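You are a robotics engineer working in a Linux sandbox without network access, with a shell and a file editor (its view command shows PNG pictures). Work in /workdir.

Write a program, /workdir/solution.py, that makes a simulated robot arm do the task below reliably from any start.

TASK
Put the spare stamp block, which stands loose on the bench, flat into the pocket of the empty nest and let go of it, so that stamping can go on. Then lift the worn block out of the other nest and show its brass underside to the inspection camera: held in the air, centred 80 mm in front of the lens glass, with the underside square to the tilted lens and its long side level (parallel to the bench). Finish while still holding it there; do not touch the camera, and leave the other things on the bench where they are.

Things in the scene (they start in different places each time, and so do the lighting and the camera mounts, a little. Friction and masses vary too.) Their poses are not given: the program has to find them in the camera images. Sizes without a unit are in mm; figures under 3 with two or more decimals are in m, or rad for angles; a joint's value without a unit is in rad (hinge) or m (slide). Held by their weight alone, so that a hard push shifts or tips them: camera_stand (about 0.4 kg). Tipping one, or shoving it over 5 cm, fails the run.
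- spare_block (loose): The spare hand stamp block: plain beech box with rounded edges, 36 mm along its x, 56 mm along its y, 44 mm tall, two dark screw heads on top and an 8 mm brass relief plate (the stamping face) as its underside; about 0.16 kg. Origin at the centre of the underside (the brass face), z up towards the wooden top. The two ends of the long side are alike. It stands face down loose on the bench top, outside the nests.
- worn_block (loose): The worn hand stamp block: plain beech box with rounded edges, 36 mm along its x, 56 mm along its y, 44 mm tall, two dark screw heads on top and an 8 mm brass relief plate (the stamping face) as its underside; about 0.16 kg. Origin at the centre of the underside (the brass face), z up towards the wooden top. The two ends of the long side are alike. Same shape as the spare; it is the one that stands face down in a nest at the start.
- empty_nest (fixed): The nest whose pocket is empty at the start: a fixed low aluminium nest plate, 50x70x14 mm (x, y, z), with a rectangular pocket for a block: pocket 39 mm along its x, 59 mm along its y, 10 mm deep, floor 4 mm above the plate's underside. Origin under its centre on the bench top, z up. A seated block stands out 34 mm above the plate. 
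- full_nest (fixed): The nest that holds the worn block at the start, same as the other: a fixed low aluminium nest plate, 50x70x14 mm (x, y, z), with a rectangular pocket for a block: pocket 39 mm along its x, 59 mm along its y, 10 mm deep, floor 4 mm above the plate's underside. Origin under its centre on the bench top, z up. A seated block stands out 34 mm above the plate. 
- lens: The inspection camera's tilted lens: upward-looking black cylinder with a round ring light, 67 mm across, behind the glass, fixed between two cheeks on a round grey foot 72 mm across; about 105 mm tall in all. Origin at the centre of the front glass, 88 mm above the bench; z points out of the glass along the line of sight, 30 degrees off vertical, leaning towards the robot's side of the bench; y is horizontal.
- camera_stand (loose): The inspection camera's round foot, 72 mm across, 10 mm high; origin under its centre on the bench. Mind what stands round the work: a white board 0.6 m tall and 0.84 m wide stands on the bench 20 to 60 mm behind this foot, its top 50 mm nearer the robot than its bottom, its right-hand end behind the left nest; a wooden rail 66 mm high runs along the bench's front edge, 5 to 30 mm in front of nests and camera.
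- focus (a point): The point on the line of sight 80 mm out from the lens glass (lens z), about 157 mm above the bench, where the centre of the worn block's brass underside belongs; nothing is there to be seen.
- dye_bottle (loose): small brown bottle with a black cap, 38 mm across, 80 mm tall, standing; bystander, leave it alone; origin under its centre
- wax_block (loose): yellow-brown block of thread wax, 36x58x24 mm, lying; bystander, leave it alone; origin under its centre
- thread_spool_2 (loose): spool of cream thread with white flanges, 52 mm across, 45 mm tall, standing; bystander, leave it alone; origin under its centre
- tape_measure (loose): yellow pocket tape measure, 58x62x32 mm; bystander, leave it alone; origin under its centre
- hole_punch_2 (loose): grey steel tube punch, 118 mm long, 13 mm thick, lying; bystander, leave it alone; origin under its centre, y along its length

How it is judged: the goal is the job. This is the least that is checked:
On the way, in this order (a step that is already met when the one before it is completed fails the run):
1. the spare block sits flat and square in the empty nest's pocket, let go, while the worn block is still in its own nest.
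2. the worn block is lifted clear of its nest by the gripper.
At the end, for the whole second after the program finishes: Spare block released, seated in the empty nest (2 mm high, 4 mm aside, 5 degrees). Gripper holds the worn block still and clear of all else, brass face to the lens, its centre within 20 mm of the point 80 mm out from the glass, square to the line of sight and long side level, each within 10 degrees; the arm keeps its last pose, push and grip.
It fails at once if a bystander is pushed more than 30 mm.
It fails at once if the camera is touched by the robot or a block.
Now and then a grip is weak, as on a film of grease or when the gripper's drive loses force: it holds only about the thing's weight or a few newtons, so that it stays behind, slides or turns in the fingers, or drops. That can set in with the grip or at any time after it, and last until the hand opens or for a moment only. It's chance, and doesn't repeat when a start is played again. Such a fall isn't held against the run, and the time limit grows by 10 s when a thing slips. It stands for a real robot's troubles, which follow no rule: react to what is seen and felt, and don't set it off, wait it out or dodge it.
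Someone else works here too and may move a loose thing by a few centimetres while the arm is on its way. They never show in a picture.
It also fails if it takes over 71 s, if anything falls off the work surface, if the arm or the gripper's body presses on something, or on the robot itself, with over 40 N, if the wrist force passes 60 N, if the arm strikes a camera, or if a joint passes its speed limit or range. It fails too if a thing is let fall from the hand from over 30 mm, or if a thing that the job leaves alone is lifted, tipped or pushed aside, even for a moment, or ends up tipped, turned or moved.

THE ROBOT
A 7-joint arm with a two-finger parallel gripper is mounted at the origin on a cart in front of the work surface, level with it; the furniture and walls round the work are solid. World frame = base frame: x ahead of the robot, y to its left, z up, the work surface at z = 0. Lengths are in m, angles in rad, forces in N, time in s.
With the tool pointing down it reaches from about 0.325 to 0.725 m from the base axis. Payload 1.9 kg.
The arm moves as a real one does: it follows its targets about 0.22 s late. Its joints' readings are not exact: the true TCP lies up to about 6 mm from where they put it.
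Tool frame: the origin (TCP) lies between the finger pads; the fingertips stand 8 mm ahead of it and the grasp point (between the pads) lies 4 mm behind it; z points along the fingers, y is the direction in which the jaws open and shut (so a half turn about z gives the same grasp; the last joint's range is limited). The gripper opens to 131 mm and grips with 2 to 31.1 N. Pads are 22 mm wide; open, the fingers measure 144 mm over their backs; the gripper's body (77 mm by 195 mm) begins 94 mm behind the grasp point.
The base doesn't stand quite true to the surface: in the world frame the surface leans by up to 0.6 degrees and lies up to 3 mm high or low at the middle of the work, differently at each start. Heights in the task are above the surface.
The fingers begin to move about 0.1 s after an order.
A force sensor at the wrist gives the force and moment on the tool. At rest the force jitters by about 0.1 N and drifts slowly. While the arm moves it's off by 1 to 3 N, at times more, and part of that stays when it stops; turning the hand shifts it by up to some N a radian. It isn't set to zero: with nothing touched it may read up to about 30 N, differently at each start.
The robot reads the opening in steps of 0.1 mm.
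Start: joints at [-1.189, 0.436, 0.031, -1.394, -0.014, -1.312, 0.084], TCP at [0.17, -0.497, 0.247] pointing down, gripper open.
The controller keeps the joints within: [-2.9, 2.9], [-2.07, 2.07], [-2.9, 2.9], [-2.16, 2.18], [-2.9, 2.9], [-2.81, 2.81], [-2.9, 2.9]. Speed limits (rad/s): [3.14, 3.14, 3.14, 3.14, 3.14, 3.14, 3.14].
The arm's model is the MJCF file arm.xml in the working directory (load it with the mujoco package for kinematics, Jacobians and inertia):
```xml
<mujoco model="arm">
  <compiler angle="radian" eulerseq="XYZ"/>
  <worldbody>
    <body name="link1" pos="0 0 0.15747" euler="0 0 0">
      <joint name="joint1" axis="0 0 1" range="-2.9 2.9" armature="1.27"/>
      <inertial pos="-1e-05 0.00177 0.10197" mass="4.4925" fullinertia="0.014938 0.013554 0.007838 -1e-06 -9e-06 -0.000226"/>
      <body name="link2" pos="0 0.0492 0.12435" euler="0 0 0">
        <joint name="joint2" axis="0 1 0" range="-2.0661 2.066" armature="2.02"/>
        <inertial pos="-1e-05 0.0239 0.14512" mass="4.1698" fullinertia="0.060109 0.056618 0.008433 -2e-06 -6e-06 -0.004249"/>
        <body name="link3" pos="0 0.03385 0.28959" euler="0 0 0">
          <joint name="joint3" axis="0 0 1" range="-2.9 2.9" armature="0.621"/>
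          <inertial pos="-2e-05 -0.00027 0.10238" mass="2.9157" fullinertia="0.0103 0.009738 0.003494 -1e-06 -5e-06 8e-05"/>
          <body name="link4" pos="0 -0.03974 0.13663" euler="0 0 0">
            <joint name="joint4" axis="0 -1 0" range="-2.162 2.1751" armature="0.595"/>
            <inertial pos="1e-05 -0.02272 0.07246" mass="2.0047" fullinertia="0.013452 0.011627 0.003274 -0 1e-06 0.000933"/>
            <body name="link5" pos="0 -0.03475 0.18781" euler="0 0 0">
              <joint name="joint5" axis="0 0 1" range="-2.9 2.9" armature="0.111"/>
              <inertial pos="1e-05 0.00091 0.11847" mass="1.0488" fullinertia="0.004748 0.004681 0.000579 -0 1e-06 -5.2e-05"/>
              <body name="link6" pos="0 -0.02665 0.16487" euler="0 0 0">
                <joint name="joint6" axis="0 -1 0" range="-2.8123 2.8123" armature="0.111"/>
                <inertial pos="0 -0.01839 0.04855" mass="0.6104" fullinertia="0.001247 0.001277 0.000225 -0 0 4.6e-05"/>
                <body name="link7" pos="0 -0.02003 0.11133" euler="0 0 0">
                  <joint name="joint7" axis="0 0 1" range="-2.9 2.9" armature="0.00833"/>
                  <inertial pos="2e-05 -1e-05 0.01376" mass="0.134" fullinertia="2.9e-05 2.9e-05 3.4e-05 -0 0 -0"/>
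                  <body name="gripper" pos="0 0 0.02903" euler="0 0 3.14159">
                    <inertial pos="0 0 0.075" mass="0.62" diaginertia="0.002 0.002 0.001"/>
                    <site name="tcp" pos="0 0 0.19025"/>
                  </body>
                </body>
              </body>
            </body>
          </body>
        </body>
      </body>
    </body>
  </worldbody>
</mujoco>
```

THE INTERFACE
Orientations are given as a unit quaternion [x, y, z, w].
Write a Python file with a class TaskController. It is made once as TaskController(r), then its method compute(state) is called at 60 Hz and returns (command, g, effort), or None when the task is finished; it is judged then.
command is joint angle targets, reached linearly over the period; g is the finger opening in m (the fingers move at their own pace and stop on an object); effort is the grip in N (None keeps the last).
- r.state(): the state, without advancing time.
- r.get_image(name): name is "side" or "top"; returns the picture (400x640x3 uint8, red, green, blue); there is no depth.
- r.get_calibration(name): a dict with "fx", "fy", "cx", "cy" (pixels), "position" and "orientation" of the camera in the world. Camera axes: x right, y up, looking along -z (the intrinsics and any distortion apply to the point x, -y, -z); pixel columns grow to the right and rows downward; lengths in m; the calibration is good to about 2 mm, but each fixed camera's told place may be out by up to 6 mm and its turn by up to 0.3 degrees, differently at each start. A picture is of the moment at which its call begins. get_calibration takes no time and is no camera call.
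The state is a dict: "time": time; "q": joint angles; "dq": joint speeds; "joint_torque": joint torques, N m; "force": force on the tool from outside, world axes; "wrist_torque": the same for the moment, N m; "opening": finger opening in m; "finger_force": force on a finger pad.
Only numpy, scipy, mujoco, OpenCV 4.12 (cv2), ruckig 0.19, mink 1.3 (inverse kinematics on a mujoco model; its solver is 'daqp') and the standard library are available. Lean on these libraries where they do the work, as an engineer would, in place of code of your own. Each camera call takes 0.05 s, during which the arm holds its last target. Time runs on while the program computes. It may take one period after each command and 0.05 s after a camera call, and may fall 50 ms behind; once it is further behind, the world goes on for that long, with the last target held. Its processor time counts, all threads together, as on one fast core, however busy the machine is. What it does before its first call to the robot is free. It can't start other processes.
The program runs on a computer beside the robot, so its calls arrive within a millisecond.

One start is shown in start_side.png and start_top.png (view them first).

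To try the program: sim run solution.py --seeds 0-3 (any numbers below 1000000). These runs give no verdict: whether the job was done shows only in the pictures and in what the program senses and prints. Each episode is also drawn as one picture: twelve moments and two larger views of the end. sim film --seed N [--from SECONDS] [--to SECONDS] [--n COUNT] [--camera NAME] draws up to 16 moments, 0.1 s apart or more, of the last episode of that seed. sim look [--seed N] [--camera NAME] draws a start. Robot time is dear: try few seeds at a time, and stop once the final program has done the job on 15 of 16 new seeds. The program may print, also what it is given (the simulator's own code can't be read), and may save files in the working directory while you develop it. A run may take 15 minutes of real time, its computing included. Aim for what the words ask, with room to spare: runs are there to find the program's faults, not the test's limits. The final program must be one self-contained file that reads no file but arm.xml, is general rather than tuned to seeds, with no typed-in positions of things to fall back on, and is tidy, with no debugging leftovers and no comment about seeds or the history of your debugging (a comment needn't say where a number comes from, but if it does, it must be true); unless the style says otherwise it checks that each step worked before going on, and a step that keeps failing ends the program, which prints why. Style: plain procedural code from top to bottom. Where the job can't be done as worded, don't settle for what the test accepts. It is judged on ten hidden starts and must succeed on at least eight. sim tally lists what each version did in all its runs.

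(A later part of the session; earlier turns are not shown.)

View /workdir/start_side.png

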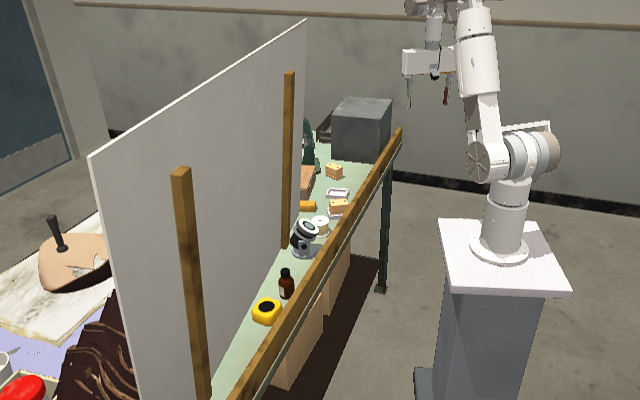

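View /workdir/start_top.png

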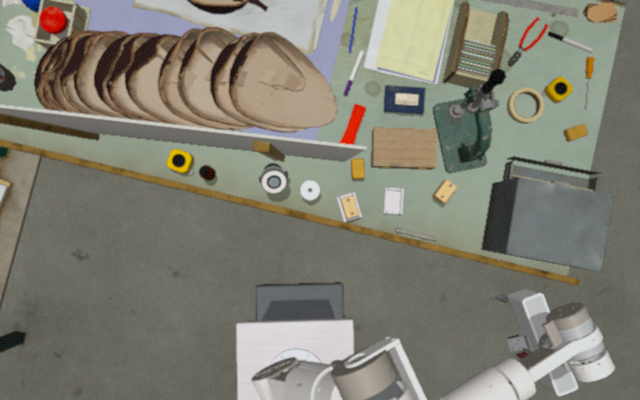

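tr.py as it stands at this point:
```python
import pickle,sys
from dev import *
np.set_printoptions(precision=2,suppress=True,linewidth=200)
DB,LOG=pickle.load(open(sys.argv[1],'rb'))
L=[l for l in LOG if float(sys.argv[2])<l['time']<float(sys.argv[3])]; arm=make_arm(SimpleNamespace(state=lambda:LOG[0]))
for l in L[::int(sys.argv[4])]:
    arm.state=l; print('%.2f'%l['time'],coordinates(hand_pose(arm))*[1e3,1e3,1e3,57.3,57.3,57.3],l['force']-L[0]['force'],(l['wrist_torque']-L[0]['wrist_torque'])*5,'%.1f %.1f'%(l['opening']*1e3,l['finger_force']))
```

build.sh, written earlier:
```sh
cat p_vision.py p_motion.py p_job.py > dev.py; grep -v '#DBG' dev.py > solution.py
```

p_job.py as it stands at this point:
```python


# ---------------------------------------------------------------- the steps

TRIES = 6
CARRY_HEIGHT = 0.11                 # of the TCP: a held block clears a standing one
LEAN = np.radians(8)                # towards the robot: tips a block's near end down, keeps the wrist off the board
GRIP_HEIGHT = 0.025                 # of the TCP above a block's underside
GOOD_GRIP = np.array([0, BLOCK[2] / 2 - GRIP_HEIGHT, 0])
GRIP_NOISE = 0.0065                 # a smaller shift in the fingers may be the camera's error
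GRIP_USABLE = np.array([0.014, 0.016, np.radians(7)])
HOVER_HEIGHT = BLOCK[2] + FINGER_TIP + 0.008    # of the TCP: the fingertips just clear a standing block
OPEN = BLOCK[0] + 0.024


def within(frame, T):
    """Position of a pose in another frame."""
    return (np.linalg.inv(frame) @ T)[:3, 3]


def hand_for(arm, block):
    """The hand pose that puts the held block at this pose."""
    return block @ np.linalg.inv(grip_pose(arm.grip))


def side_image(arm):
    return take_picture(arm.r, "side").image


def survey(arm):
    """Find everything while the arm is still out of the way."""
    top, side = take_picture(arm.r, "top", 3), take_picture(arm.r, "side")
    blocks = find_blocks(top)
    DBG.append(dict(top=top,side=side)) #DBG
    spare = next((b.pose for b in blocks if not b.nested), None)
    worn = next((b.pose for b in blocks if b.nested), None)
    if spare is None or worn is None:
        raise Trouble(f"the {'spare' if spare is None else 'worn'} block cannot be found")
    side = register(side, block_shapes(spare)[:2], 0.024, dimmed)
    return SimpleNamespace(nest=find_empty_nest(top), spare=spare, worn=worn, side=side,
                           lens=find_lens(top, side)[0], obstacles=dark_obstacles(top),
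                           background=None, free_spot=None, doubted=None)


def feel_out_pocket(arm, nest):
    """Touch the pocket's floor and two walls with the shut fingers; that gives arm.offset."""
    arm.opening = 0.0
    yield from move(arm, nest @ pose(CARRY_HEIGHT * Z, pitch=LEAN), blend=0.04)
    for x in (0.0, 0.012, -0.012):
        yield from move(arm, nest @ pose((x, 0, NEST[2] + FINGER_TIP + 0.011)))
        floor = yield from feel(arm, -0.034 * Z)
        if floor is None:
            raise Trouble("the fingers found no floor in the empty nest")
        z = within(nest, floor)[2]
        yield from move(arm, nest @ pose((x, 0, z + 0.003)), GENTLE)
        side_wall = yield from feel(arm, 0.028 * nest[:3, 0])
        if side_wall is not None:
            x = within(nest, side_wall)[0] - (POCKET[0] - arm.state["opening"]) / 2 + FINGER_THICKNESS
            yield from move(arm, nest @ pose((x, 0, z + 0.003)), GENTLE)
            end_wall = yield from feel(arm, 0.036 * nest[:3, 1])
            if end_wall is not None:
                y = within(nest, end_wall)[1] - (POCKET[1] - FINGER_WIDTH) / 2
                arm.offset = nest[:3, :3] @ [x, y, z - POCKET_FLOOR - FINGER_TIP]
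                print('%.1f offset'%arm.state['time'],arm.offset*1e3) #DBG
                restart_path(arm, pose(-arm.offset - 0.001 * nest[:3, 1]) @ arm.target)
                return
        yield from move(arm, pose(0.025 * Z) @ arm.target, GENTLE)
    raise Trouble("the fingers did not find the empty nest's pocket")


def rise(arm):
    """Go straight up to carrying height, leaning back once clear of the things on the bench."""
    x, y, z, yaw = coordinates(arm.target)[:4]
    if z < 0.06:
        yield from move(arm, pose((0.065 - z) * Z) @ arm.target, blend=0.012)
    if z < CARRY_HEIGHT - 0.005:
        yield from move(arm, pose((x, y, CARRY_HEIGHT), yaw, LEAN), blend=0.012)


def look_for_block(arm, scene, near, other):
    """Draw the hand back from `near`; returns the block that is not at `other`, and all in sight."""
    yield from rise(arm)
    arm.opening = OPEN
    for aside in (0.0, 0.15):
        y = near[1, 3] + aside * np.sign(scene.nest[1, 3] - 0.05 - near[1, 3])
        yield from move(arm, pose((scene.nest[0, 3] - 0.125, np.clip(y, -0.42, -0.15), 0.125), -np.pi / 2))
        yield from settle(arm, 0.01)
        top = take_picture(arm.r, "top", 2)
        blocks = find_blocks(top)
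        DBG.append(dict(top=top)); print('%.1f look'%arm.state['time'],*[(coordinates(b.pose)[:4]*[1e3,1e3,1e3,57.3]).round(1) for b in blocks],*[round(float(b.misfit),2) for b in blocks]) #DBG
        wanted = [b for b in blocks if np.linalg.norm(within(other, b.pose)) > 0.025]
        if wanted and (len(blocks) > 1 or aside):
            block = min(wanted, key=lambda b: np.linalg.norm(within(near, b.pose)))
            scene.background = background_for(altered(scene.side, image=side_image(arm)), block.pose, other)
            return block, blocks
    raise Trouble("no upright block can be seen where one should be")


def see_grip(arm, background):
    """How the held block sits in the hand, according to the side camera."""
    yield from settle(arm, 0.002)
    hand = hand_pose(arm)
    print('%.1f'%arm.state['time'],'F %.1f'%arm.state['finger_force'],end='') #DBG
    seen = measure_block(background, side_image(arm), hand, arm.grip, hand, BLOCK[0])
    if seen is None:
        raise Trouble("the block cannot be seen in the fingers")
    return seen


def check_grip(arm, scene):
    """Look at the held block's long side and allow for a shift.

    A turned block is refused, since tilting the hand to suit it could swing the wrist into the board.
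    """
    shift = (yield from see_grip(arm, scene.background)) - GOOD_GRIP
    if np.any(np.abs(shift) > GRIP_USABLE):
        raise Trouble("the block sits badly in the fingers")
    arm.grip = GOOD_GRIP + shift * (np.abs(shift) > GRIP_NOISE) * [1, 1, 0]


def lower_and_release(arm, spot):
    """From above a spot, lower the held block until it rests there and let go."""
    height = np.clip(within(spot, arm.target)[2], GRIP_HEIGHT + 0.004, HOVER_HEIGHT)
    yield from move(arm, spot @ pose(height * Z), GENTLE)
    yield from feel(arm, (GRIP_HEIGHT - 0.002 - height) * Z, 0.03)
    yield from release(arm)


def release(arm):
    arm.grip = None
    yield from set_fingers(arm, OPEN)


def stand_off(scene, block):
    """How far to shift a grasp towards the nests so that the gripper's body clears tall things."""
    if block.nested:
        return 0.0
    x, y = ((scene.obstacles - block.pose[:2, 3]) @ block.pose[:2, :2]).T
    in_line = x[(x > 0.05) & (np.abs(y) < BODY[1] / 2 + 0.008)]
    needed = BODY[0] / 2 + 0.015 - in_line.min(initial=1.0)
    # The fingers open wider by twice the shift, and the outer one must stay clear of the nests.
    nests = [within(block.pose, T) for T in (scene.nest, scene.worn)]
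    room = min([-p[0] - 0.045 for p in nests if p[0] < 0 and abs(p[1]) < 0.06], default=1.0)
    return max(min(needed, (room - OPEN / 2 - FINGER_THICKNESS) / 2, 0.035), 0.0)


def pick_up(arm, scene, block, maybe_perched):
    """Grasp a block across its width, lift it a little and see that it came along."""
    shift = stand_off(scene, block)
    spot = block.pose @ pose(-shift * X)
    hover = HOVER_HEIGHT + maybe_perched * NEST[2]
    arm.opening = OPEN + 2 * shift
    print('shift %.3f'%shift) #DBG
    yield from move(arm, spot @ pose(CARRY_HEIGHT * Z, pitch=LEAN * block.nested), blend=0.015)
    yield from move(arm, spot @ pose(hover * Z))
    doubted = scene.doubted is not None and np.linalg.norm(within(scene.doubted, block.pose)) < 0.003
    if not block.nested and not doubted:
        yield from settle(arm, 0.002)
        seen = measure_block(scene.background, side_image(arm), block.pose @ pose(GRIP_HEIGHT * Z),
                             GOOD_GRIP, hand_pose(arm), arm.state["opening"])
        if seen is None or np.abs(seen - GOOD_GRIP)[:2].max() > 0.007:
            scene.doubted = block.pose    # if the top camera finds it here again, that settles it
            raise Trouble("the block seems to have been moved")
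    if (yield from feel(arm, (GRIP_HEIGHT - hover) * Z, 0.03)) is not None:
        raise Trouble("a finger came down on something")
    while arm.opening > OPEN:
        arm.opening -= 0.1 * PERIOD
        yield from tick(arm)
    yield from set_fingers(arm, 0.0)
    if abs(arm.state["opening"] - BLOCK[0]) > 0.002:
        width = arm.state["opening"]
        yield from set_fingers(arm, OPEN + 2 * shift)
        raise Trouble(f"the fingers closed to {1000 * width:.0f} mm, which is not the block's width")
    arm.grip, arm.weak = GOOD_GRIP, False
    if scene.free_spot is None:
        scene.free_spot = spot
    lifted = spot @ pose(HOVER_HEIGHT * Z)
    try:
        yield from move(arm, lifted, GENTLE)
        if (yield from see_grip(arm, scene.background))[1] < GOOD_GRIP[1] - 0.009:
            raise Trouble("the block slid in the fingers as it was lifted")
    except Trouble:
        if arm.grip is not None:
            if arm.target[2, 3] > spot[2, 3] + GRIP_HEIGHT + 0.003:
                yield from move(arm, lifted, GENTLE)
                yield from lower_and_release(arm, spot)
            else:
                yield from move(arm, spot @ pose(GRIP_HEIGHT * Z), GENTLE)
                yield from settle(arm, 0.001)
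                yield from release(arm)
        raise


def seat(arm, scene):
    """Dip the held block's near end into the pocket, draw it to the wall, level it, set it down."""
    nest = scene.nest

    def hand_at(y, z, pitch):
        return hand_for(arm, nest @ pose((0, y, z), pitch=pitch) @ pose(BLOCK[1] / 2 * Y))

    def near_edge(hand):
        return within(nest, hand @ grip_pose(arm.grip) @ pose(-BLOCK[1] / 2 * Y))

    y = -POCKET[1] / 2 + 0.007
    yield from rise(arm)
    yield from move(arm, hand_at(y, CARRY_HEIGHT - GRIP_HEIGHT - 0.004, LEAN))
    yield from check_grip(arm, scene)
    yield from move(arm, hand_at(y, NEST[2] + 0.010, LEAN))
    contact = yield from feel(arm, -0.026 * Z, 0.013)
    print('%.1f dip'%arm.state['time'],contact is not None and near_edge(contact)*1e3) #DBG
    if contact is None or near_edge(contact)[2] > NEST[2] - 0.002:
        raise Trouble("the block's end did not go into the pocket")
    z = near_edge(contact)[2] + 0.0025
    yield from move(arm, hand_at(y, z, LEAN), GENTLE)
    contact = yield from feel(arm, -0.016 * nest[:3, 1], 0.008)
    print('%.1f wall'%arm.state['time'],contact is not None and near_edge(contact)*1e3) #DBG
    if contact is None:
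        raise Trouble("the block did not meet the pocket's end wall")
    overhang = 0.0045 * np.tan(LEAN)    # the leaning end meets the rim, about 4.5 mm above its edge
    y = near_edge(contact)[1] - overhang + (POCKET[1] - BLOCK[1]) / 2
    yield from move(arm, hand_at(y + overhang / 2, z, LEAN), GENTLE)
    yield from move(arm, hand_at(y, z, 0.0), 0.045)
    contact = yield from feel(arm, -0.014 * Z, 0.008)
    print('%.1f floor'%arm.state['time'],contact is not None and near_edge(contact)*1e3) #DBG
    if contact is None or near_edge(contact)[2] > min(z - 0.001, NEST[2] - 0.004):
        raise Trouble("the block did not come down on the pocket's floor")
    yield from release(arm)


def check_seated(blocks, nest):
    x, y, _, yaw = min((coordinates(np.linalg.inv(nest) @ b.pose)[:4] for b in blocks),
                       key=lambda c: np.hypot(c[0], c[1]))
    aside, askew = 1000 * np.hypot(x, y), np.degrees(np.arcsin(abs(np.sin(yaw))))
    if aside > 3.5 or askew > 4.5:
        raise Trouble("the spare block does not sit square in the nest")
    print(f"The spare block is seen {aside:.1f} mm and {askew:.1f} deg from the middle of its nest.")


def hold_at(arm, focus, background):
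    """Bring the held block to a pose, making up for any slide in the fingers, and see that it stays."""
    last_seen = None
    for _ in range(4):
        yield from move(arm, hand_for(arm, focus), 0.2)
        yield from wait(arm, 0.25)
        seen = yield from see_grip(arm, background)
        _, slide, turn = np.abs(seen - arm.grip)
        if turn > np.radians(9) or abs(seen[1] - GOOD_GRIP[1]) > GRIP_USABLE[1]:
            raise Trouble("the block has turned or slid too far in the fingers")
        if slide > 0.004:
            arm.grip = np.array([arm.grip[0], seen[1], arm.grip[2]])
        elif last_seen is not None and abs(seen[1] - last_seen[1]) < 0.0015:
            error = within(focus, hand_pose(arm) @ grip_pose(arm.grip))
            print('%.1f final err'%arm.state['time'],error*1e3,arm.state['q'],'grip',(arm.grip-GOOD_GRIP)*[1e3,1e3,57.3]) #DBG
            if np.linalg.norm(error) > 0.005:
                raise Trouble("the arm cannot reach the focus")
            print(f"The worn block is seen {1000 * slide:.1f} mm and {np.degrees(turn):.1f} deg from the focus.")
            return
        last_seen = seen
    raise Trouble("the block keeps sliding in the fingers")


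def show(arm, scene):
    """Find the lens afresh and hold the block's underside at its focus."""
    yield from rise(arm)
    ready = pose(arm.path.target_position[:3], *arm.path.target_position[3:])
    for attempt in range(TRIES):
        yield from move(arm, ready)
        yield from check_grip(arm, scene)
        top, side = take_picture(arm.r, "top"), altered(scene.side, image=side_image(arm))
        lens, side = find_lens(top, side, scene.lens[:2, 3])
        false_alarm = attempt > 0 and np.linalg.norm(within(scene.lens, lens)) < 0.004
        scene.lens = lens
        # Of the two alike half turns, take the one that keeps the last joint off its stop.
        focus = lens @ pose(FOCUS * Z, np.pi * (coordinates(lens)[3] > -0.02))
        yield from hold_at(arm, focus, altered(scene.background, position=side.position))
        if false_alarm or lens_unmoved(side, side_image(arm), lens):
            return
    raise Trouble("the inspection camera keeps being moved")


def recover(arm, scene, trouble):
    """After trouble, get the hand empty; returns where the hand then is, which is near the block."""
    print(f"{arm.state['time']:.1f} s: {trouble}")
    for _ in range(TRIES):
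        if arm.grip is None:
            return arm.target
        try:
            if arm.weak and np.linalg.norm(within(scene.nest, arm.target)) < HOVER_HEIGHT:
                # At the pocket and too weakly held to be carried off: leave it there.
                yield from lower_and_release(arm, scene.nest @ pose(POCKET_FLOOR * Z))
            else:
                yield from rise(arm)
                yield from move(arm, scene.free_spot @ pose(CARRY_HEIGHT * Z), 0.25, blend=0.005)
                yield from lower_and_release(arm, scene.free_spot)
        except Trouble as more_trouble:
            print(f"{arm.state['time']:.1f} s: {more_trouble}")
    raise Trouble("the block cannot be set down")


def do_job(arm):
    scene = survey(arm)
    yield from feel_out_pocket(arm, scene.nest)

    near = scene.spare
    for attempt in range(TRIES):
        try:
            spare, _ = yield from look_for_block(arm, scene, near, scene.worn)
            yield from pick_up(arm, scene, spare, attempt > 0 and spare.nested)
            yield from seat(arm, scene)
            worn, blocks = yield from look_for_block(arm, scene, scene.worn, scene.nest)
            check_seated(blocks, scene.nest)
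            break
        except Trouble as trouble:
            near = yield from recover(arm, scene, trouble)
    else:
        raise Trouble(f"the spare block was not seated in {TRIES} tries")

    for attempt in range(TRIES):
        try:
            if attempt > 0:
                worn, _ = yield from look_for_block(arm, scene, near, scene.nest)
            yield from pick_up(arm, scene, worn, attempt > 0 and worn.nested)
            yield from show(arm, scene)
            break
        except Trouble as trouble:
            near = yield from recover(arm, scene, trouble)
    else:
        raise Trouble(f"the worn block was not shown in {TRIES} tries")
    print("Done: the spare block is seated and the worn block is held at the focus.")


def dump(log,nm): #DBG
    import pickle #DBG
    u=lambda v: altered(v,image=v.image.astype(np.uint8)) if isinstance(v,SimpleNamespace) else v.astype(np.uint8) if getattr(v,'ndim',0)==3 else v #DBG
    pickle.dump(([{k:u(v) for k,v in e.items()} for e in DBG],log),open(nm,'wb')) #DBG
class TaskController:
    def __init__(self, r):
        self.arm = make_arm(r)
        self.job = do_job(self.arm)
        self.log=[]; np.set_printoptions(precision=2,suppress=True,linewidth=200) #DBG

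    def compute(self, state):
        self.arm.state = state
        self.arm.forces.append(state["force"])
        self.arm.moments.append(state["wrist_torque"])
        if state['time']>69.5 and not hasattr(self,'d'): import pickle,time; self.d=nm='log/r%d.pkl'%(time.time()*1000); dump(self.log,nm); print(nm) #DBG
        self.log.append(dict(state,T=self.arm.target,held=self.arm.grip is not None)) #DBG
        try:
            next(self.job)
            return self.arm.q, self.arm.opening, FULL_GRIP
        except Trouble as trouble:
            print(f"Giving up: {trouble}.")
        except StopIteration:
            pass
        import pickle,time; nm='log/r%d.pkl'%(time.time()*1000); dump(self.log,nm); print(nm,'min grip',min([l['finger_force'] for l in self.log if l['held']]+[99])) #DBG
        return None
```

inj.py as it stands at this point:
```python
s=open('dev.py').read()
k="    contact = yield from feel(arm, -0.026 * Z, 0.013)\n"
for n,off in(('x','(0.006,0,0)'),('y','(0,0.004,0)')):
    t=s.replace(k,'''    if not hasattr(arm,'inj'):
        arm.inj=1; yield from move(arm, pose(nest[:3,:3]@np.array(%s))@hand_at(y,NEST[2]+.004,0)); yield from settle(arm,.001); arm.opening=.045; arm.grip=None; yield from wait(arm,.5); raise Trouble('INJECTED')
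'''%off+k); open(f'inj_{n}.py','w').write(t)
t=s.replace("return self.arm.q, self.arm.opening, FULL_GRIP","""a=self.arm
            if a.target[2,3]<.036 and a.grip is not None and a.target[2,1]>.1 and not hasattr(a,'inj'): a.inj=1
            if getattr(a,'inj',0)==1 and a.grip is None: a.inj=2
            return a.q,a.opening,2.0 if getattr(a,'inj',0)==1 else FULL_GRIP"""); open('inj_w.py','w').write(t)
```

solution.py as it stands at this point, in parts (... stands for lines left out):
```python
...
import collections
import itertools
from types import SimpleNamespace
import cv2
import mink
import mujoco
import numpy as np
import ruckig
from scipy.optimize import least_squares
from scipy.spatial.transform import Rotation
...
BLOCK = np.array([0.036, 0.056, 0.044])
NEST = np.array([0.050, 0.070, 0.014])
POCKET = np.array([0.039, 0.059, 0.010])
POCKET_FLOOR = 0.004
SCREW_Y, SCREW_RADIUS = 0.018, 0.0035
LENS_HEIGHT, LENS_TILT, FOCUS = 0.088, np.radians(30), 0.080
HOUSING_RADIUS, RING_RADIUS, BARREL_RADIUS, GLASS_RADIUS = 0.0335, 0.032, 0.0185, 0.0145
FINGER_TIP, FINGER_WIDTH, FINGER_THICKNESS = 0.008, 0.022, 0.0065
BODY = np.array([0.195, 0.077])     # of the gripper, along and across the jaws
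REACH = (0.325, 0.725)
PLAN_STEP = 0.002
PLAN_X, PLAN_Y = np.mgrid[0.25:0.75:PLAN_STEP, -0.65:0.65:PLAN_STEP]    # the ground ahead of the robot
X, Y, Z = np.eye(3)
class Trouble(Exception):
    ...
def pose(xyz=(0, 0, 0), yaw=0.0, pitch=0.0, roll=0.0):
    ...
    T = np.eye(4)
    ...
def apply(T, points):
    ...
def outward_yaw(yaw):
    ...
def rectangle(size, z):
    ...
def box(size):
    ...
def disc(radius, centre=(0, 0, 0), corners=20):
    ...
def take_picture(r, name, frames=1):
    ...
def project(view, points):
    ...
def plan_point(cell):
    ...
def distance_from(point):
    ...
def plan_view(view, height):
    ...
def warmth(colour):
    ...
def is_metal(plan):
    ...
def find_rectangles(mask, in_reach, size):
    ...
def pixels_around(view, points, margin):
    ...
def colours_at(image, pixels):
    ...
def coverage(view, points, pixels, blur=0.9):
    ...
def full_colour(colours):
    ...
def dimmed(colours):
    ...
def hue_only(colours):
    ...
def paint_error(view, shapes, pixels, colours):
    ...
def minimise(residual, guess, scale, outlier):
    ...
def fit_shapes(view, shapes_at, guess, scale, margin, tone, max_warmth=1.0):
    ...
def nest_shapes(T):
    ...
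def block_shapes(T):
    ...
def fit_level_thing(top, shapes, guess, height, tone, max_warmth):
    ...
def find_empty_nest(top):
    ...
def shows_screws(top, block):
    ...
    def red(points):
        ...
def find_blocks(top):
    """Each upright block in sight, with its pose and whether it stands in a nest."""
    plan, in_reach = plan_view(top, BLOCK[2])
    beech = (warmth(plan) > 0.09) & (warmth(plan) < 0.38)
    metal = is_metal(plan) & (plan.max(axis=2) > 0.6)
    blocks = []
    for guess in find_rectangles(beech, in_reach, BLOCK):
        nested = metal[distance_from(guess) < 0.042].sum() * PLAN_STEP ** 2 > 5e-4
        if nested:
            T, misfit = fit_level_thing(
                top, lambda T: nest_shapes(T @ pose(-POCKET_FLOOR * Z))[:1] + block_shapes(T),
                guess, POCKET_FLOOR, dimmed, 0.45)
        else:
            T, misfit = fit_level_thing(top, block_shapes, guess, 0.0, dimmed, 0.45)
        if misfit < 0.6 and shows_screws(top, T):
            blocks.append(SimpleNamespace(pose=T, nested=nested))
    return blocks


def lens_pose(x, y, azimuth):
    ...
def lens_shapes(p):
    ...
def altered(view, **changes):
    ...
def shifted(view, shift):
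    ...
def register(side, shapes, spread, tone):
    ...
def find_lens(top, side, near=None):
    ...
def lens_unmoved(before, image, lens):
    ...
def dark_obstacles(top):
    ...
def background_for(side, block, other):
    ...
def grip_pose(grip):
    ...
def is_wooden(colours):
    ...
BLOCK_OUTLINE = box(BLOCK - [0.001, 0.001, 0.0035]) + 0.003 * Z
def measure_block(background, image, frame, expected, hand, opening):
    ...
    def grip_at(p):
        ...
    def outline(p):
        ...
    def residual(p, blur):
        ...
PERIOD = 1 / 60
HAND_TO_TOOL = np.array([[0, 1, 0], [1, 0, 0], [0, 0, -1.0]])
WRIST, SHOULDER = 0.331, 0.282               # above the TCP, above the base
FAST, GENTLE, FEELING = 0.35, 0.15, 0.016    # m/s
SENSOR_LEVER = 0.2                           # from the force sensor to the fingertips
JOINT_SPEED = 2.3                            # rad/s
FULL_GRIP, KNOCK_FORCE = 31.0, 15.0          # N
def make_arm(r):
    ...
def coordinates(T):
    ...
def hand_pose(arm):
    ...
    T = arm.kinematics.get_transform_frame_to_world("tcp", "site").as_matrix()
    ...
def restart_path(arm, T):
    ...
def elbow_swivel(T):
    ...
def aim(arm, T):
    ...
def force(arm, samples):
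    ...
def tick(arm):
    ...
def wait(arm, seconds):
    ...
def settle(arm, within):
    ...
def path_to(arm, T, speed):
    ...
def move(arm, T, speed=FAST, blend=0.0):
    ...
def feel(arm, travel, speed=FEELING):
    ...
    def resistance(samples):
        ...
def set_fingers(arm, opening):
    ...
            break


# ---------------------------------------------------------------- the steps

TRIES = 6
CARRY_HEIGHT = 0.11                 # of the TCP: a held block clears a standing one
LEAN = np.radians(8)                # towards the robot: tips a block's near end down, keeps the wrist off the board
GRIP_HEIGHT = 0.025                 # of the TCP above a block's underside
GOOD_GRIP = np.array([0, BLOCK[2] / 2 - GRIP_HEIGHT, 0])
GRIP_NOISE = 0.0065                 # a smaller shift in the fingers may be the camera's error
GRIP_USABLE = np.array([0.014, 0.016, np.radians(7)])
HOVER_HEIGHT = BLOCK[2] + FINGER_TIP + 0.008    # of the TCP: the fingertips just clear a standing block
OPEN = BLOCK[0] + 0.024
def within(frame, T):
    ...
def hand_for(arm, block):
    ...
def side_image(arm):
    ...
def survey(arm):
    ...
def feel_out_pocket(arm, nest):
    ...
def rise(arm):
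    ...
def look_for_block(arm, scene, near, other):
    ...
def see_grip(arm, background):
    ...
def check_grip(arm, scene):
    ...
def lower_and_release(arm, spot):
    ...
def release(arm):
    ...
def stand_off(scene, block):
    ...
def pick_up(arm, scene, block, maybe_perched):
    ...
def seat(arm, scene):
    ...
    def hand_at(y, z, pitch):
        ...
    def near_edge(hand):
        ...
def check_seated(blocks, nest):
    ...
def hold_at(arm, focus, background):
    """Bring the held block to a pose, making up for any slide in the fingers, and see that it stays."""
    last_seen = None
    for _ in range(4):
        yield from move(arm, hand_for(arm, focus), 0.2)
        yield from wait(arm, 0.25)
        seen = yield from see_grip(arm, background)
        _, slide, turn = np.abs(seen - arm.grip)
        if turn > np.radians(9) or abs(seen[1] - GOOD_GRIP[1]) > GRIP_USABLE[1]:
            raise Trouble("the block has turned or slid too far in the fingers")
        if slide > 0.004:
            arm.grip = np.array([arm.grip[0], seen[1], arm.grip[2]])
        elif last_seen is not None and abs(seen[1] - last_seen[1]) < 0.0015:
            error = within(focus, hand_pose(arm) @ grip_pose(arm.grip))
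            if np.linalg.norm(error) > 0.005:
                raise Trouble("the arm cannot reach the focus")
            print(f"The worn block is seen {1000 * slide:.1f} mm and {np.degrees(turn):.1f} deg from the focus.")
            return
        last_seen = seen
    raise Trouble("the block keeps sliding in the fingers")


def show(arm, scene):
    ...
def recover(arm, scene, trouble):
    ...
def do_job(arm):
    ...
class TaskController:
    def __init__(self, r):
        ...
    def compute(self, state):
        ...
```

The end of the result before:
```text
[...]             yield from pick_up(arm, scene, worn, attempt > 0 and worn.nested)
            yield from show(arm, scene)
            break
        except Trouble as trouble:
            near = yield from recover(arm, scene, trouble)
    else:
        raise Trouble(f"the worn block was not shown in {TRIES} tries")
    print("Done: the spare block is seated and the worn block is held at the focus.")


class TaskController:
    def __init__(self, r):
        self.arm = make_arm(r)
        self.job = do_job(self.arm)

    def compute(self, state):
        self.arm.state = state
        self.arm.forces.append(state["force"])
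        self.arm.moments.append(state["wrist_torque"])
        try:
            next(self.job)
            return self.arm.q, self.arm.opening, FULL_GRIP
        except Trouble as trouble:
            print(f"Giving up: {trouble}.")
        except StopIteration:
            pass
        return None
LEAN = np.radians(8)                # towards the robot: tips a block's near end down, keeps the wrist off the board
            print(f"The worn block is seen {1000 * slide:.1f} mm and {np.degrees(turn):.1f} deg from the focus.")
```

```bash
cd /workdir; python - <<'E'
s=open('p_job.py').read()
s=s.replace("# towards the robot: tips a block's near end down, keeps the wrist off the board","# towards the robot: dips a block's near end, spares the board")
s=s.replace('''print(f"The worn block is seen {1000 * slide:.1f} mm and {np.degrees(turn):.1f} deg from the focus.")''','''print(f"The worn block is seen {1000 * slide:.1f} mm and {np.degrees(turn):.1f} deg off its aim.")''')
open('p_job.py','w').write(s)
s=open('p_vision.py').read()
s=s.replace("** 2 > 5e-4","** 2 > 7e-4")
open('p_vision.py','w').write(s)
E
sh build.sh; grep -c DBG solution.py; sim run solution.py --seeds 100-107
```

```text
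0
seed 100: ran (33.61 s, 0.97 s of it while the program computed)
  peaks (forces smoothed over 0.04 s; joint_speed as a share of its limit): {'wrist_N': 6.16, 'joint_speed': 0.45}
  printed:
    The spare block is seen 1.2 mm and 0.2 deg from the middle of its nest.
    The worn block is seen 0.7 mm and 1.3 deg off its aim.
    Done: the spare block is seated and the worn block is held at the focus.
seed 101: ran (34.86 s, 0.84 s of it while the program computed)
  peaks (forces smoothed over 0.04 s; joint_speed as a share of its limit): {'wrist_N': 7.38, 'joint_speed': 0.36}
  printed:
    The spare block is seen 1.0 mm and 0.2 deg from the middle of its nest.
    The worn block is seen 0.7 mm and 2.3 deg off its aim.
    Done: the spare block is seated and the worn block is held at the focus.
seed 102: ran (33.75 s, 0.98 s of it while the program computed)
  peaks (forces smoothed over 0.04 s; joint_speed as a share of its limit): {'wrist_N': 6.71, 'joint_speed': 0.47}; upsets: ['spare_block was moved 26 mm at 1.6 s']
  printed:
    The spare block is seen 0.4 mm and 0.1 deg from the middle of its nest.
    The worn block is seen 3.5 mm and 0.4 deg off its aim.
    Done: the spare block is seated and the worn block is held at the focus.
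seed 103: ran (36.52 s, 0.83 s of it while the program computed)
  peaks (forces smoothed over 0.04 s; joint_speed as a share of its limit): {'wrist_N': 8.04, 'joint_speed': 0.46}; upsets: ['spare_block was moved 18 mm at 1.6 s']
  printed:
    The spare block is seen 0.5 mm and 0.1 deg from the middle of its nest.
    The worn block is seen 2.7 mm and 0.8 deg off its aim.
    Done: the spare block is seated and the worn block is held at the focus.
seed 104: ran (34.53 s, 0.78 s of it while the program computed)
  peaks (forces smoothed over 0.04 s; joint_speed as a share of its limit): {'wrist_N': 7.65, 'joint_speed': 0.68}
  printed:
    The spare block is seen 0.2 mm and 0.1 deg from the middle of its nest.
    The worn block is seen 1.9 mm and 1.3 deg off its aim.
    Done: the spare block is seated and the worn block is held at the focus.
seed 105: ran (34.41 s, 0.92 s of it while the program computed)
  peaks (forces smoothed over 0.04 s; joint_speed as a share of its limit): {'wrist_N': 6.84, 'joint_speed': 0.49}; upsets: ['spare_block was moved 29 mm at 1.6 s']
  printed:
    The spare block is seen 0.2 mm and 0.2 deg from the middle of its nest.
    The worn block is seen 2.8 mm and 2.0 deg off its aim.
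    Done: the spare block is seated and the worn block is held at the focus.
seed 106: ran (53.56 s, 1.19 s of it while the program computed)
  peaks (forces smoothed over 0.04 s; joint_speed as a share of its limit): {'wrist_N': 7.54, 'joint_speed': 0.4}
  printed:
    The spare block is seen 1.3 mm and 0.6 deg from the middle of its nest.
    31.2 s: the fingers have lost their force
    41.3 s: the block slipped out of the fingers
    The worn block is seen 1.0 mm and 3.1 deg off its aim.
    Done: the spare block is seated and the worn block is held at the focus.
seed 107: ran (33.98 s, 0.82 s of it while the program computed)
  peaks (forces smoothed over 0.04 s; joint_speed as a share of its limit): {'wrist_N': 6.95, 'joint_speed': 0.45}
  printed:
    The spare block is seen 0.9 mm and 0.3 deg from the middle of its nest.
    The worn block is seen 0.6 mm and 2.9 deg off its aim.
    Done: the spare block is seated and the worn block is held at the focus.
seed 100 drawn, picture: /workdir/pics/film_52_100.png
seed 101 drawn, picture: /workdir/pics/film_52_101.png
seed 102 drawn, picture: /workdir/pics/film_52_102.png
seed 103 drawn, picture: /workdir/pics/film_52_103.png
seed 104 drawn, picture: /workdir/pics/film_52_104.png
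seed 105 drawn, picture: /workdir/pics/film_52_105.png
seed 106 drawn, picture: /workdir/pics/film_52_106.png
seed 107 drawn, picture: /workdir/pics/film_52_107.png
8 run
```

View /workdir/pics/film_52_106.png

```bash
cd /workdir; sim run solution.py --seeds 108-115 | grep -v drawn
```

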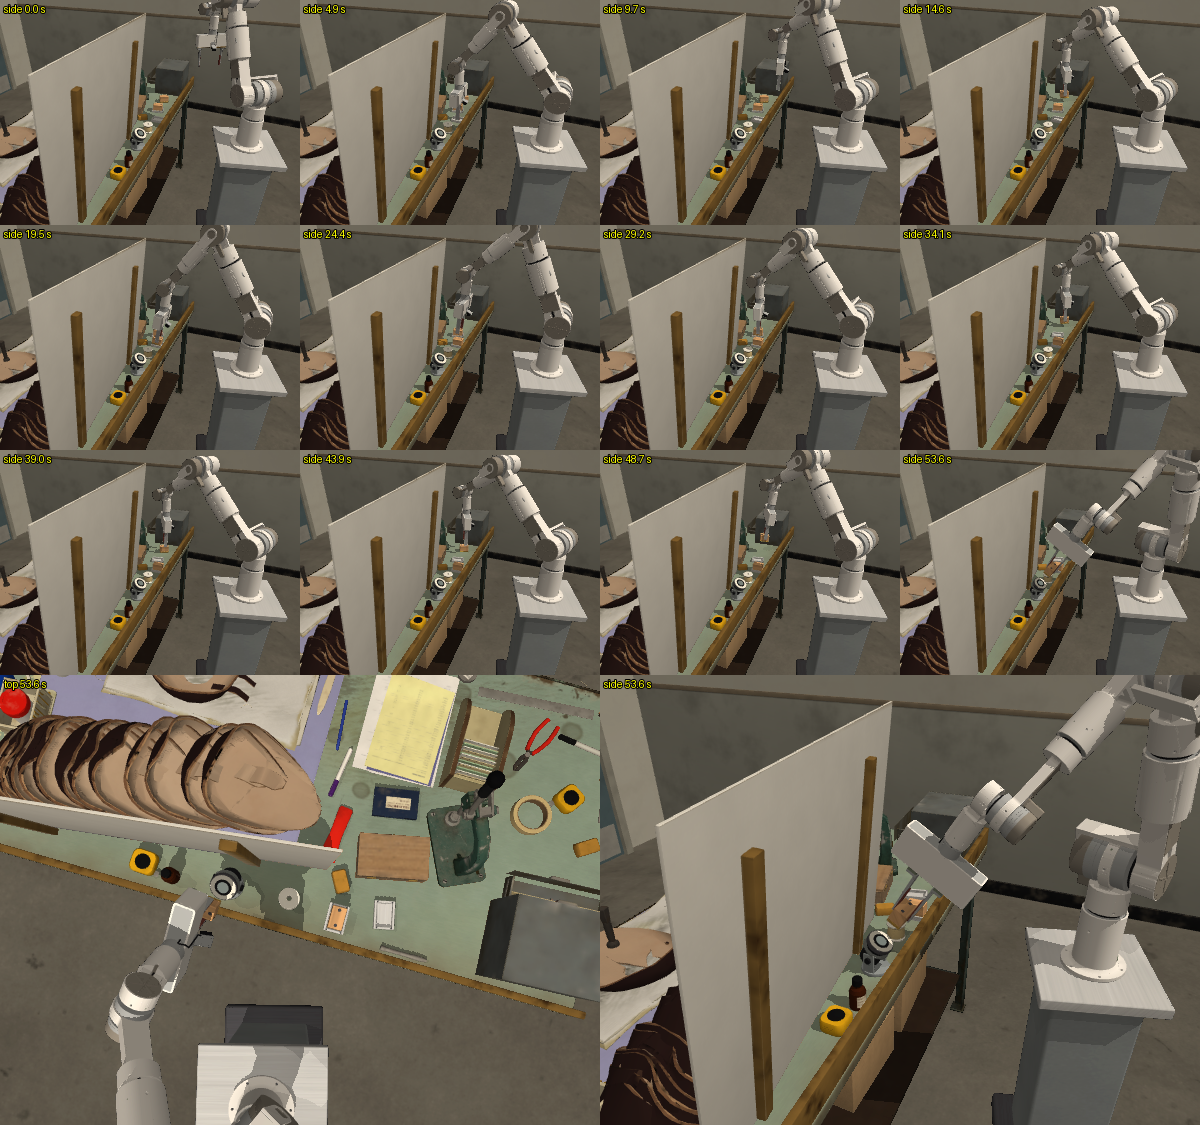

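```text
seed 108: ran (34.08 s, 0.82 s of it while the program computed)
  peaks (forces smoothed over 0.04 s; joint_speed as a share of its limit): {'wrist_N': 6.54, 'joint_speed': 0.53}; upsets: ['spare_block was moved 27 mm at 1.5 s']
  printed:
    The spare block is seen 0.4 mm and 0.4 deg from the middle of its nest.
    The worn block is seen 0.0 mm and 1.6 deg off its aim.
    Done: the spare block is seated and the worn block is held at the focus.
seed 109: ran (46.18 s, 1.04 s of it while the program computed)
  peaks (forces smoothed over 0.04 s; joint_speed as a share of its limit): {'wrist_N': 9.79, 'joint_speed': 0.68}
  printed:
    The spare block is seen 1.1 mm and 0.3 deg from the middle of its nest.
    29.8 s: the fingers have lost their force
    The worn block is seen 3.5 mm and 1.1 deg off its aim.
    Done: the spare block is seated and the worn block is held at the focus.
seed 110: ran (35.78 s, 0.86 s of it while the program computed)
  peaks (forces smoothed over 0.04 s; joint_speed as a share of its limit): {'wrist_N': 7.91, 'joint_speed': 0.44}
  printed:
    The spare block is seen 1.6 mm and 0.2 deg from the middle of its nest.
    The worn block is seen 0.1 mm and 2.1 deg off its aim.
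    Done: the spare block is seated and the worn block is held at the focus.
seed 111: ran (34.07 s, 0.78 s of it while the program computed)
  peaks (forces smoothed over 0.04 s; joint_speed as a share of its limit): {'wrist_N': 6.33, 'joint_speed': 0.43}
  printed:
    The spare block is seen 0.7 mm and 0.4 deg from the middle of its nest.
    The worn block is seen 1.3 mm and 5.6 deg off its aim.
    Done: the spare block is seated and the worn block is held at the focus.
seed 112: ran (52.45 s, 1.15 s of it while the program computed)
  peaks (forces smoothed over 0.04 s; joint_speed as a share of its limit): {'wrist_N': 32.81, 'joint_speed': 0.41}
  printed:
    The spare block is seen 0.5 mm and 0.2 deg from the middle of its nest.
    29.6 s: the hand knocked against something
    40.6 s: the fingers have lost their force
    The worn block is seen 1.4 mm and 0.9 deg off its aim.
    Done: the spare block is seated and the worn block is held at the focus.
seed 113: ran (33.98 s, 0.89 s of it while the program computed)
  peaks (forces smoothed over 0.04 s; joint_speed as a share of its limit): {'wrist_N': 7.01, 'joint_speed': 0.57}
  printed:
    The spare block is seen 0.4 mm and 0.4 deg from the middle of its nest.
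    The worn block is seen 2.4 mm and 0.1 deg off its aim.
    Done: the spare block is seated and the worn block is held at the focus.
seed 114: ran (35.72 s, 0.97 s of it while the program computed)
  peaks (forces smoothed over 0.04 s; joint_speed as a share of its limit): {'wrist_N': 7.23, 'joint_speed': 0.37}
  printed:
    The spare block is seen 0.6 mm and 0.1 deg from the middle of its nest.
    The worn block is seen 1.3 mm and 0.4 deg off its aim.
    Done: the spare block is seated and the worn block is held at the focus.
seed 115: ran (35.43 s, 0.82 s of it while the program computed)
  peaks (forces smoothed over 0.04 s; joint_speed as a share of its limit): {'wrist_N': 8.89, 'joint_speed': 0.7}
  printed:
    The spare block is seen 1.0 mm and 0.2 deg from the middle of its nest.
    The worn block is seen 1.2 mm and 1.8 deg off its aim.
    Done: the spare block is seated and the worn block is held at the focus.
8 run
```

```bash
cd /workdir; sim film --seed 112 --from 28.4 --to 31.2 --n 6 --camera side; sim run dev.py --seeds 112 | tail -22
```

```text
picture: /workdir/pics/part_1_112.png
    shift 0.000
      meas [ 1.15  0.79 -2.92] 0.98 192
    14.7 F 31.0  meas [-1.17  0.31  0.71] 1.00 154
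    16.3 F 31.0  meas [ 0.6  -1.32  0.44] 1.00 155
    19.0 dip [ -0.01 -22.45   6.37]
    20.9 wall [  0.07 -29.88   9.02]
    23.1 floor [  0.11 -28.9    3.92]
    25.1 look [ 454.7 -144.5    4.   -72. ] [ 467.7 -281.8    4.   -89.6] 0.1 0.09
    The spare block is seen 0.5 mm and 0.2 deg from the middle of its nest.
    shift 0.000
    29.6 F 31.0  meas [-0.1  -3.95 -0.13] 0.99 203
    30.3 F 31.0  meas [ 0.02 -0.5   1.33] 0.95 196
    lens 0.85 [0.53 0.09 0.18] [0.53 0.09 0.17] [10.57  9.49]
    33.3 F 31.0 across 1.7  meas [ 0.   -2.09  2.28] 1.00 344
    33.6 F 31.0 across 1.6  meas [ 0.   -2.38  2.15] 1.00 344
    33.6 final err [0.09 0.02 0.08] [ 0.89  0.37 -0.73 -2.02  0.58 -0.37  1.16] grip [0. 0. 0.]
    The worn block is seen 2.4 mm and 2.2 deg off its aim.
      lens corr 0.9946787056616112
    Done: the spare block is seated and the worn block is held at the focus.
    log/r1799222151291.pkl min grip 30.97202718257904
seed 112 drawn, picture: /workdir/pics/film_61_112.png
1 run
```

View /workdir/pics/part_1_112.png

```bash
cd /workdir; python tr.py log/r1799222151291.pkl 28.4 30.2 6; sim tally solution.py
```

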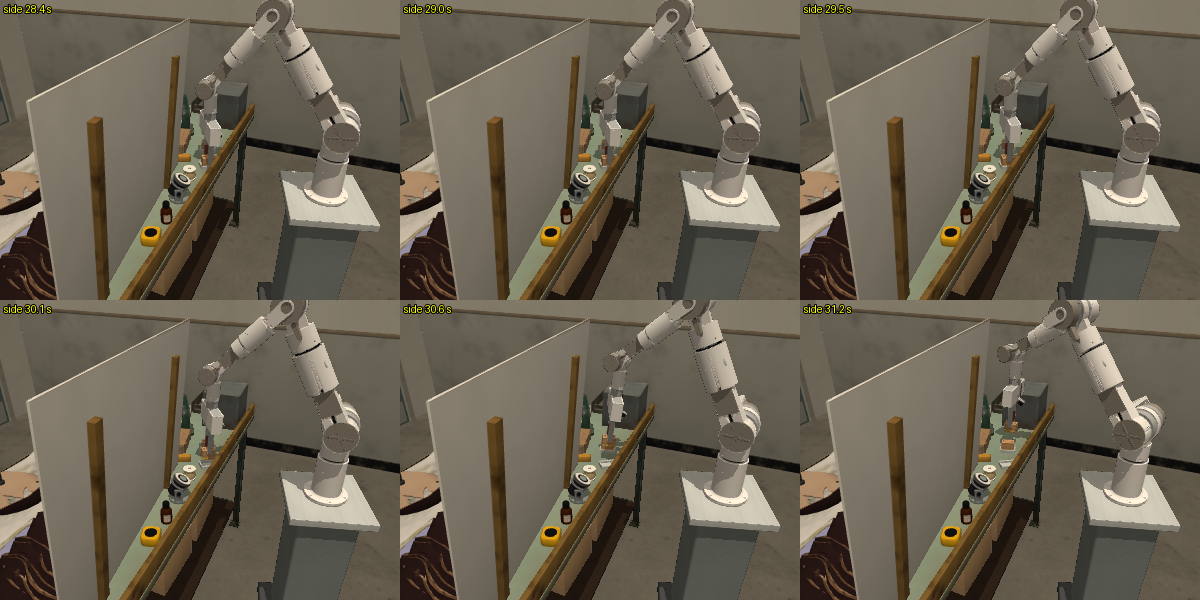

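```text
28.42 [ 449.23 -148.14   25.11  -71.96   -0.      0.  ] [0. 0. 0.] [0. 0. 0.] 60.0 0.0
28.52 [ 449.29 -148.16   24.83  -71.96    0.01   -0.  ] [ 0.45 -0.44 -0.24] [-0.   -0.02 -0.03] 60.0 0.0
28.62 [ 449.27 -148.23   24.71  -71.97    0.01   -0.01] [ 0.39 -0.39 -0.13] [-0.   -0.02 -0.01] 57.6 0.0
28.72 [ 449.27 -148.21   24.64  -71.97    0.01   -0.01] [ 0.25 -0.28 -0.17] [ 0.01 -0.   -0.02] 40.1 0.0
28.82 [ 449.4  -148.5    24.67  -71.94    0.02   -0.05] [ 0.22 -0.92 -0.48] [-0.69 -0.14  0.04] 35.8 31.0
28.92 [ 449.4  -148.52   24.67  -71.96    0.02   -0.05] [ 0.44 -0.76 -0.09] [-0.5  -0.16  0.01] 35.8 31.0
29.02 [ 449.4  -148.51   24.67  -71.95    0.02   -0.04] [ 0.52 -0.91 -0.59] [-0.69 -0.52  0.02] 35.8 31.0
29.12 [ 447.99 -148.9    26.61  -71.91   -0.17    0.01] [ 0.97 -2.8  -2.87] [-2.74 -1.06  0.29] 35.9 31.0
29.22 [ 448.12 -148.59   35.61  -72.02   -0.16    0.04] [ 1.27 -0.59 -2.88] [-0.72 -0.44 -0.02] 35.8 31.0
29.32 [ 448.33 -147.4    46.49  -72.02   -0.09    0.1 ] [-0.4   0.31 -2.16] [ 0.09  0.   -0.04] 35.8 31.0
29.42 [ 449.46 -148.09   54.46  -72.05    0.08   -0.02] [ 0.29  0.11 -1.87] [-0.06 -0.08 -0.03] 35.8 31.0
29.52 [ 449.03 -147.77   57.3   -72.02    0.01    0.03] [ 0.39 -0.43 -2.07] [ 0.04 -0.01 -0.01] 35.8 31.0
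29.67 [ 448.94 -147.69   58.65  -71.98   -0.03    0.05] [ 0.45 -0.3  -1.77] [ 0.11 -0.06 -0.01] 35.8 31.0
29.77 [ 448.91 -147.86   59.08  -71.94   -0.02    0.03] [ 0.08 -0.44 -2.05] [-0.02  0.03  0.  ] 35.8 31.0
29.87 [ 449.52 -147.4    61.67  -71.84    0.45    0.06] [ 0.5  -0.45 -2.34] [ 0.03 -0.17  0.01] 35.8 31.0
29.97 [ 449.1  -147.35   69.88  -71.87    1.85    0.11] [ 0.9   0.36 -1.28] [ 0.05  0.07 -0.03] 35.8 31.0
30.07 [ 449.36 -148.02   83.37  -71.93    4.06    0.04] [ 1.   -0.76 -2.02] [-0.1   0.18 -0.03] 35.8 31.0
30.17 [ 449.56 -148.62   95.73  -71.98    6.06   -0.06] [ 0.95 -0.5  -0.91] [-0.16  0.29 -0.01] 35.8 31.0
versions 1-4: 17 runs
version 5, dev.py: 4 runs, on seeds 2,8,12-13; peak wrist force 8 N, highest fall 0 mm, largest shift of a thing to be left alone 0 mm
version 6, dev.py: 8 runs, on seeds 20-27; peak wrist force 26 N, highest fall 0 mm, largest shift of a thing to be left alone 3 mm
version 7, dev1.py: 1 runs, on seeds 27; peak wrist force 19 N, highest fall 0 mm, largest shift of a thing to be left alone 0 mm
version 8, dev.py: 8 runs, on seeds 23,27,30-35; peak wrist force 9 N, highest fall 0 mm, largest shift of a thing to be left alone 0 mm
version 9, inj_y.py: 1 runs, on seeds 27; peak wrist force 8 N, highest fall 1 mm, largest shift of a thing to be left alone 0 mm
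version 10, inj_x.py: 1 runs, on seeds 34; peak wrist force 19 N, highest fall 1 mm, largest shift of a thing to be left alone 0 mm
version 11, inj_w.py: 1 runs, on seeds 30; peak wrist force 8 N, highest fall 0 mm, largest shift of a thing to be left alone 0 mm
version 12, inj_x.py: 1 runs, on seeds 31; peak wrist force 8 N, highest fall 1 mm, largest shift of a thing to be left alone 0 mm
version 13, inj_y.py: 1 runs, on seeds 27; peak wrist force 8 N, highest fall 1 mm, largest shift of a thing to be left alone 0 mm
version 14, inj_w.py: 1 runs, on seeds 33; peak wrist force 12 N, highest fall 1 mm, largest shift of a thing to be left alone 0 mm
version 15, solution.py as it stands: 16 runs, on seeds 100-115; peak wrist force 33 N, highest fall 0 mm, largest shift of a thing to be left alone 0 mm
version 16, dev.py: 1 runs, on seeds 112; peak wrist force 6 N, highest fall 0 mm, largest shift of a thing to be left alone 0 mm
```

```bash
cd /workdir; python - <<'E'
s=open('p_job.py').read()
a=s.index("            if arm.target[2, 3] > spot[2, 3]"); b=s.index("        raise\n\n\ndef seat")
s=s[:a]+'''            restart_path(arm, arm.target)
            yield from lower_and_release(arm, spot)
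'''+s[b:]
s=s.replace("    lifted = spot @ pose(HOVER_HEIGHT * Z)\n","").replace("move(arm, lifted, GENTLE)","move(arm, spot @ pose(HOVER_HEIGHT * Z), GENTLE)")
open('p_job.py','w').write(s)
E
sh build.sh; python - <<'E'
s=open('dev.py').read()
t=s.replace("return self.arm.q, self.arm.opening, FULL_GRIP","""a=self.arm
            if a.grip is not None and not hasattr(a,'inj'): a.inj=state['time']
            if a.grip is not None and a.target[1,3]>-.33 and a.target[2,3]<.032 and abs(a.target[2,1])<.001 and state['time']>a.inj+22 and not hasattr(a,'inj2'): a.inj2=state['time']
            weak=any(0<=state['time']-getattr(a,k,-9)-d<.3 for k,d in(('inj',0),('inj2',.15)))
            return a.q,a.opening,2.0 if weak else FULL_GRIP"""); open('inj_w.py','w').write(t)
E
sim run inj_w.py --seeds 24,112 | grep -v -E "meas|look|lens|drawn"; sim tally inj_w.py | tail -1
```

```text
seed 24: ran (51.18 s, 1.23 s of it while the program computed)
  peaks (forces smoothed over 0.04 s; joint_speed as a share of its limit): {'wrist_N': 9.39, 'joint_speed': 0.51}; upsets: ['spare_block was moved 35 mm at 1.4 s']
  printed:
    nest misfit 0.14
    8.8 offset [ 0.9  -6.51 -2.48]
    shift 0.035
    17.1 s: the fingers have lost their force
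    shift 0.004
    28.1 dip [  0.   -22.66   9.23]
    29.8 wall [ -0.07 -29.99  11.86]
    31.9 floor [  0.01 -28.96   6.84]
    The spare block is seen 0.3 mm and 0.0 deg from the middle of its nest.
    shift 0.000
    39.4 s: the fingers have lost their force
    shift 0.000
    49.7 final err [ 0.09  0.07 -0.48] [ 0.96  0.39 -0.82 -2.01  0.61 -0.39  1.19] grip [ 0.   -5.18  0.  ]
    The worn block is seen 0.4 mm and 0.6 deg off its aim.
    Done: the spare block is seated and the worn block is held at the focus.
    log/r1799222250365.pkl min grip 1.9680213555693626
seed 112: ran (41.73 s, 0.97 s of it while the program computed)
  peaks (forces smoothed over 0.04 s; joint_speed as a share of its limit): {'wrist_N': 6.09, 'joint_speed': 0.41}
  printed:
    nest misfit 0.04
    8.3 offset [-5.46 -3.61 -4.47]
    shift 0.000
    15.3 s: the fingers have lost their force
    shift 0.000
    25.7 dip [ -0.   -22.45   6.38]
    27.6 wall [  0.07 -29.79   9.03]
    29.8 floor [  0.1  -28.81   3.91]
    The spare block is seen 0.5 mm and 0.3 deg from the middle of its nest.
    shift 0.000
    40.3 final err [0.08 0.02 0.09] [ 0.89  0.37 -0.73 -2.02  0.58 -0.37  1.16] grip [0. 0. 0.]
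    The worn block is seen 2.3 mm and 2.8 deg off its aim.
    Done: the spare block is seated and the worn block is held at the focus.
    log/r1799222243875.pkl min grip 1.996931992471218
2 run
version 17, inj_w.py as it stands: 2 runs, on seeds 24,112; peak wrist force 9 N, highest fall 0 mm, largest shift of a thing to be left alone 0 mm
```

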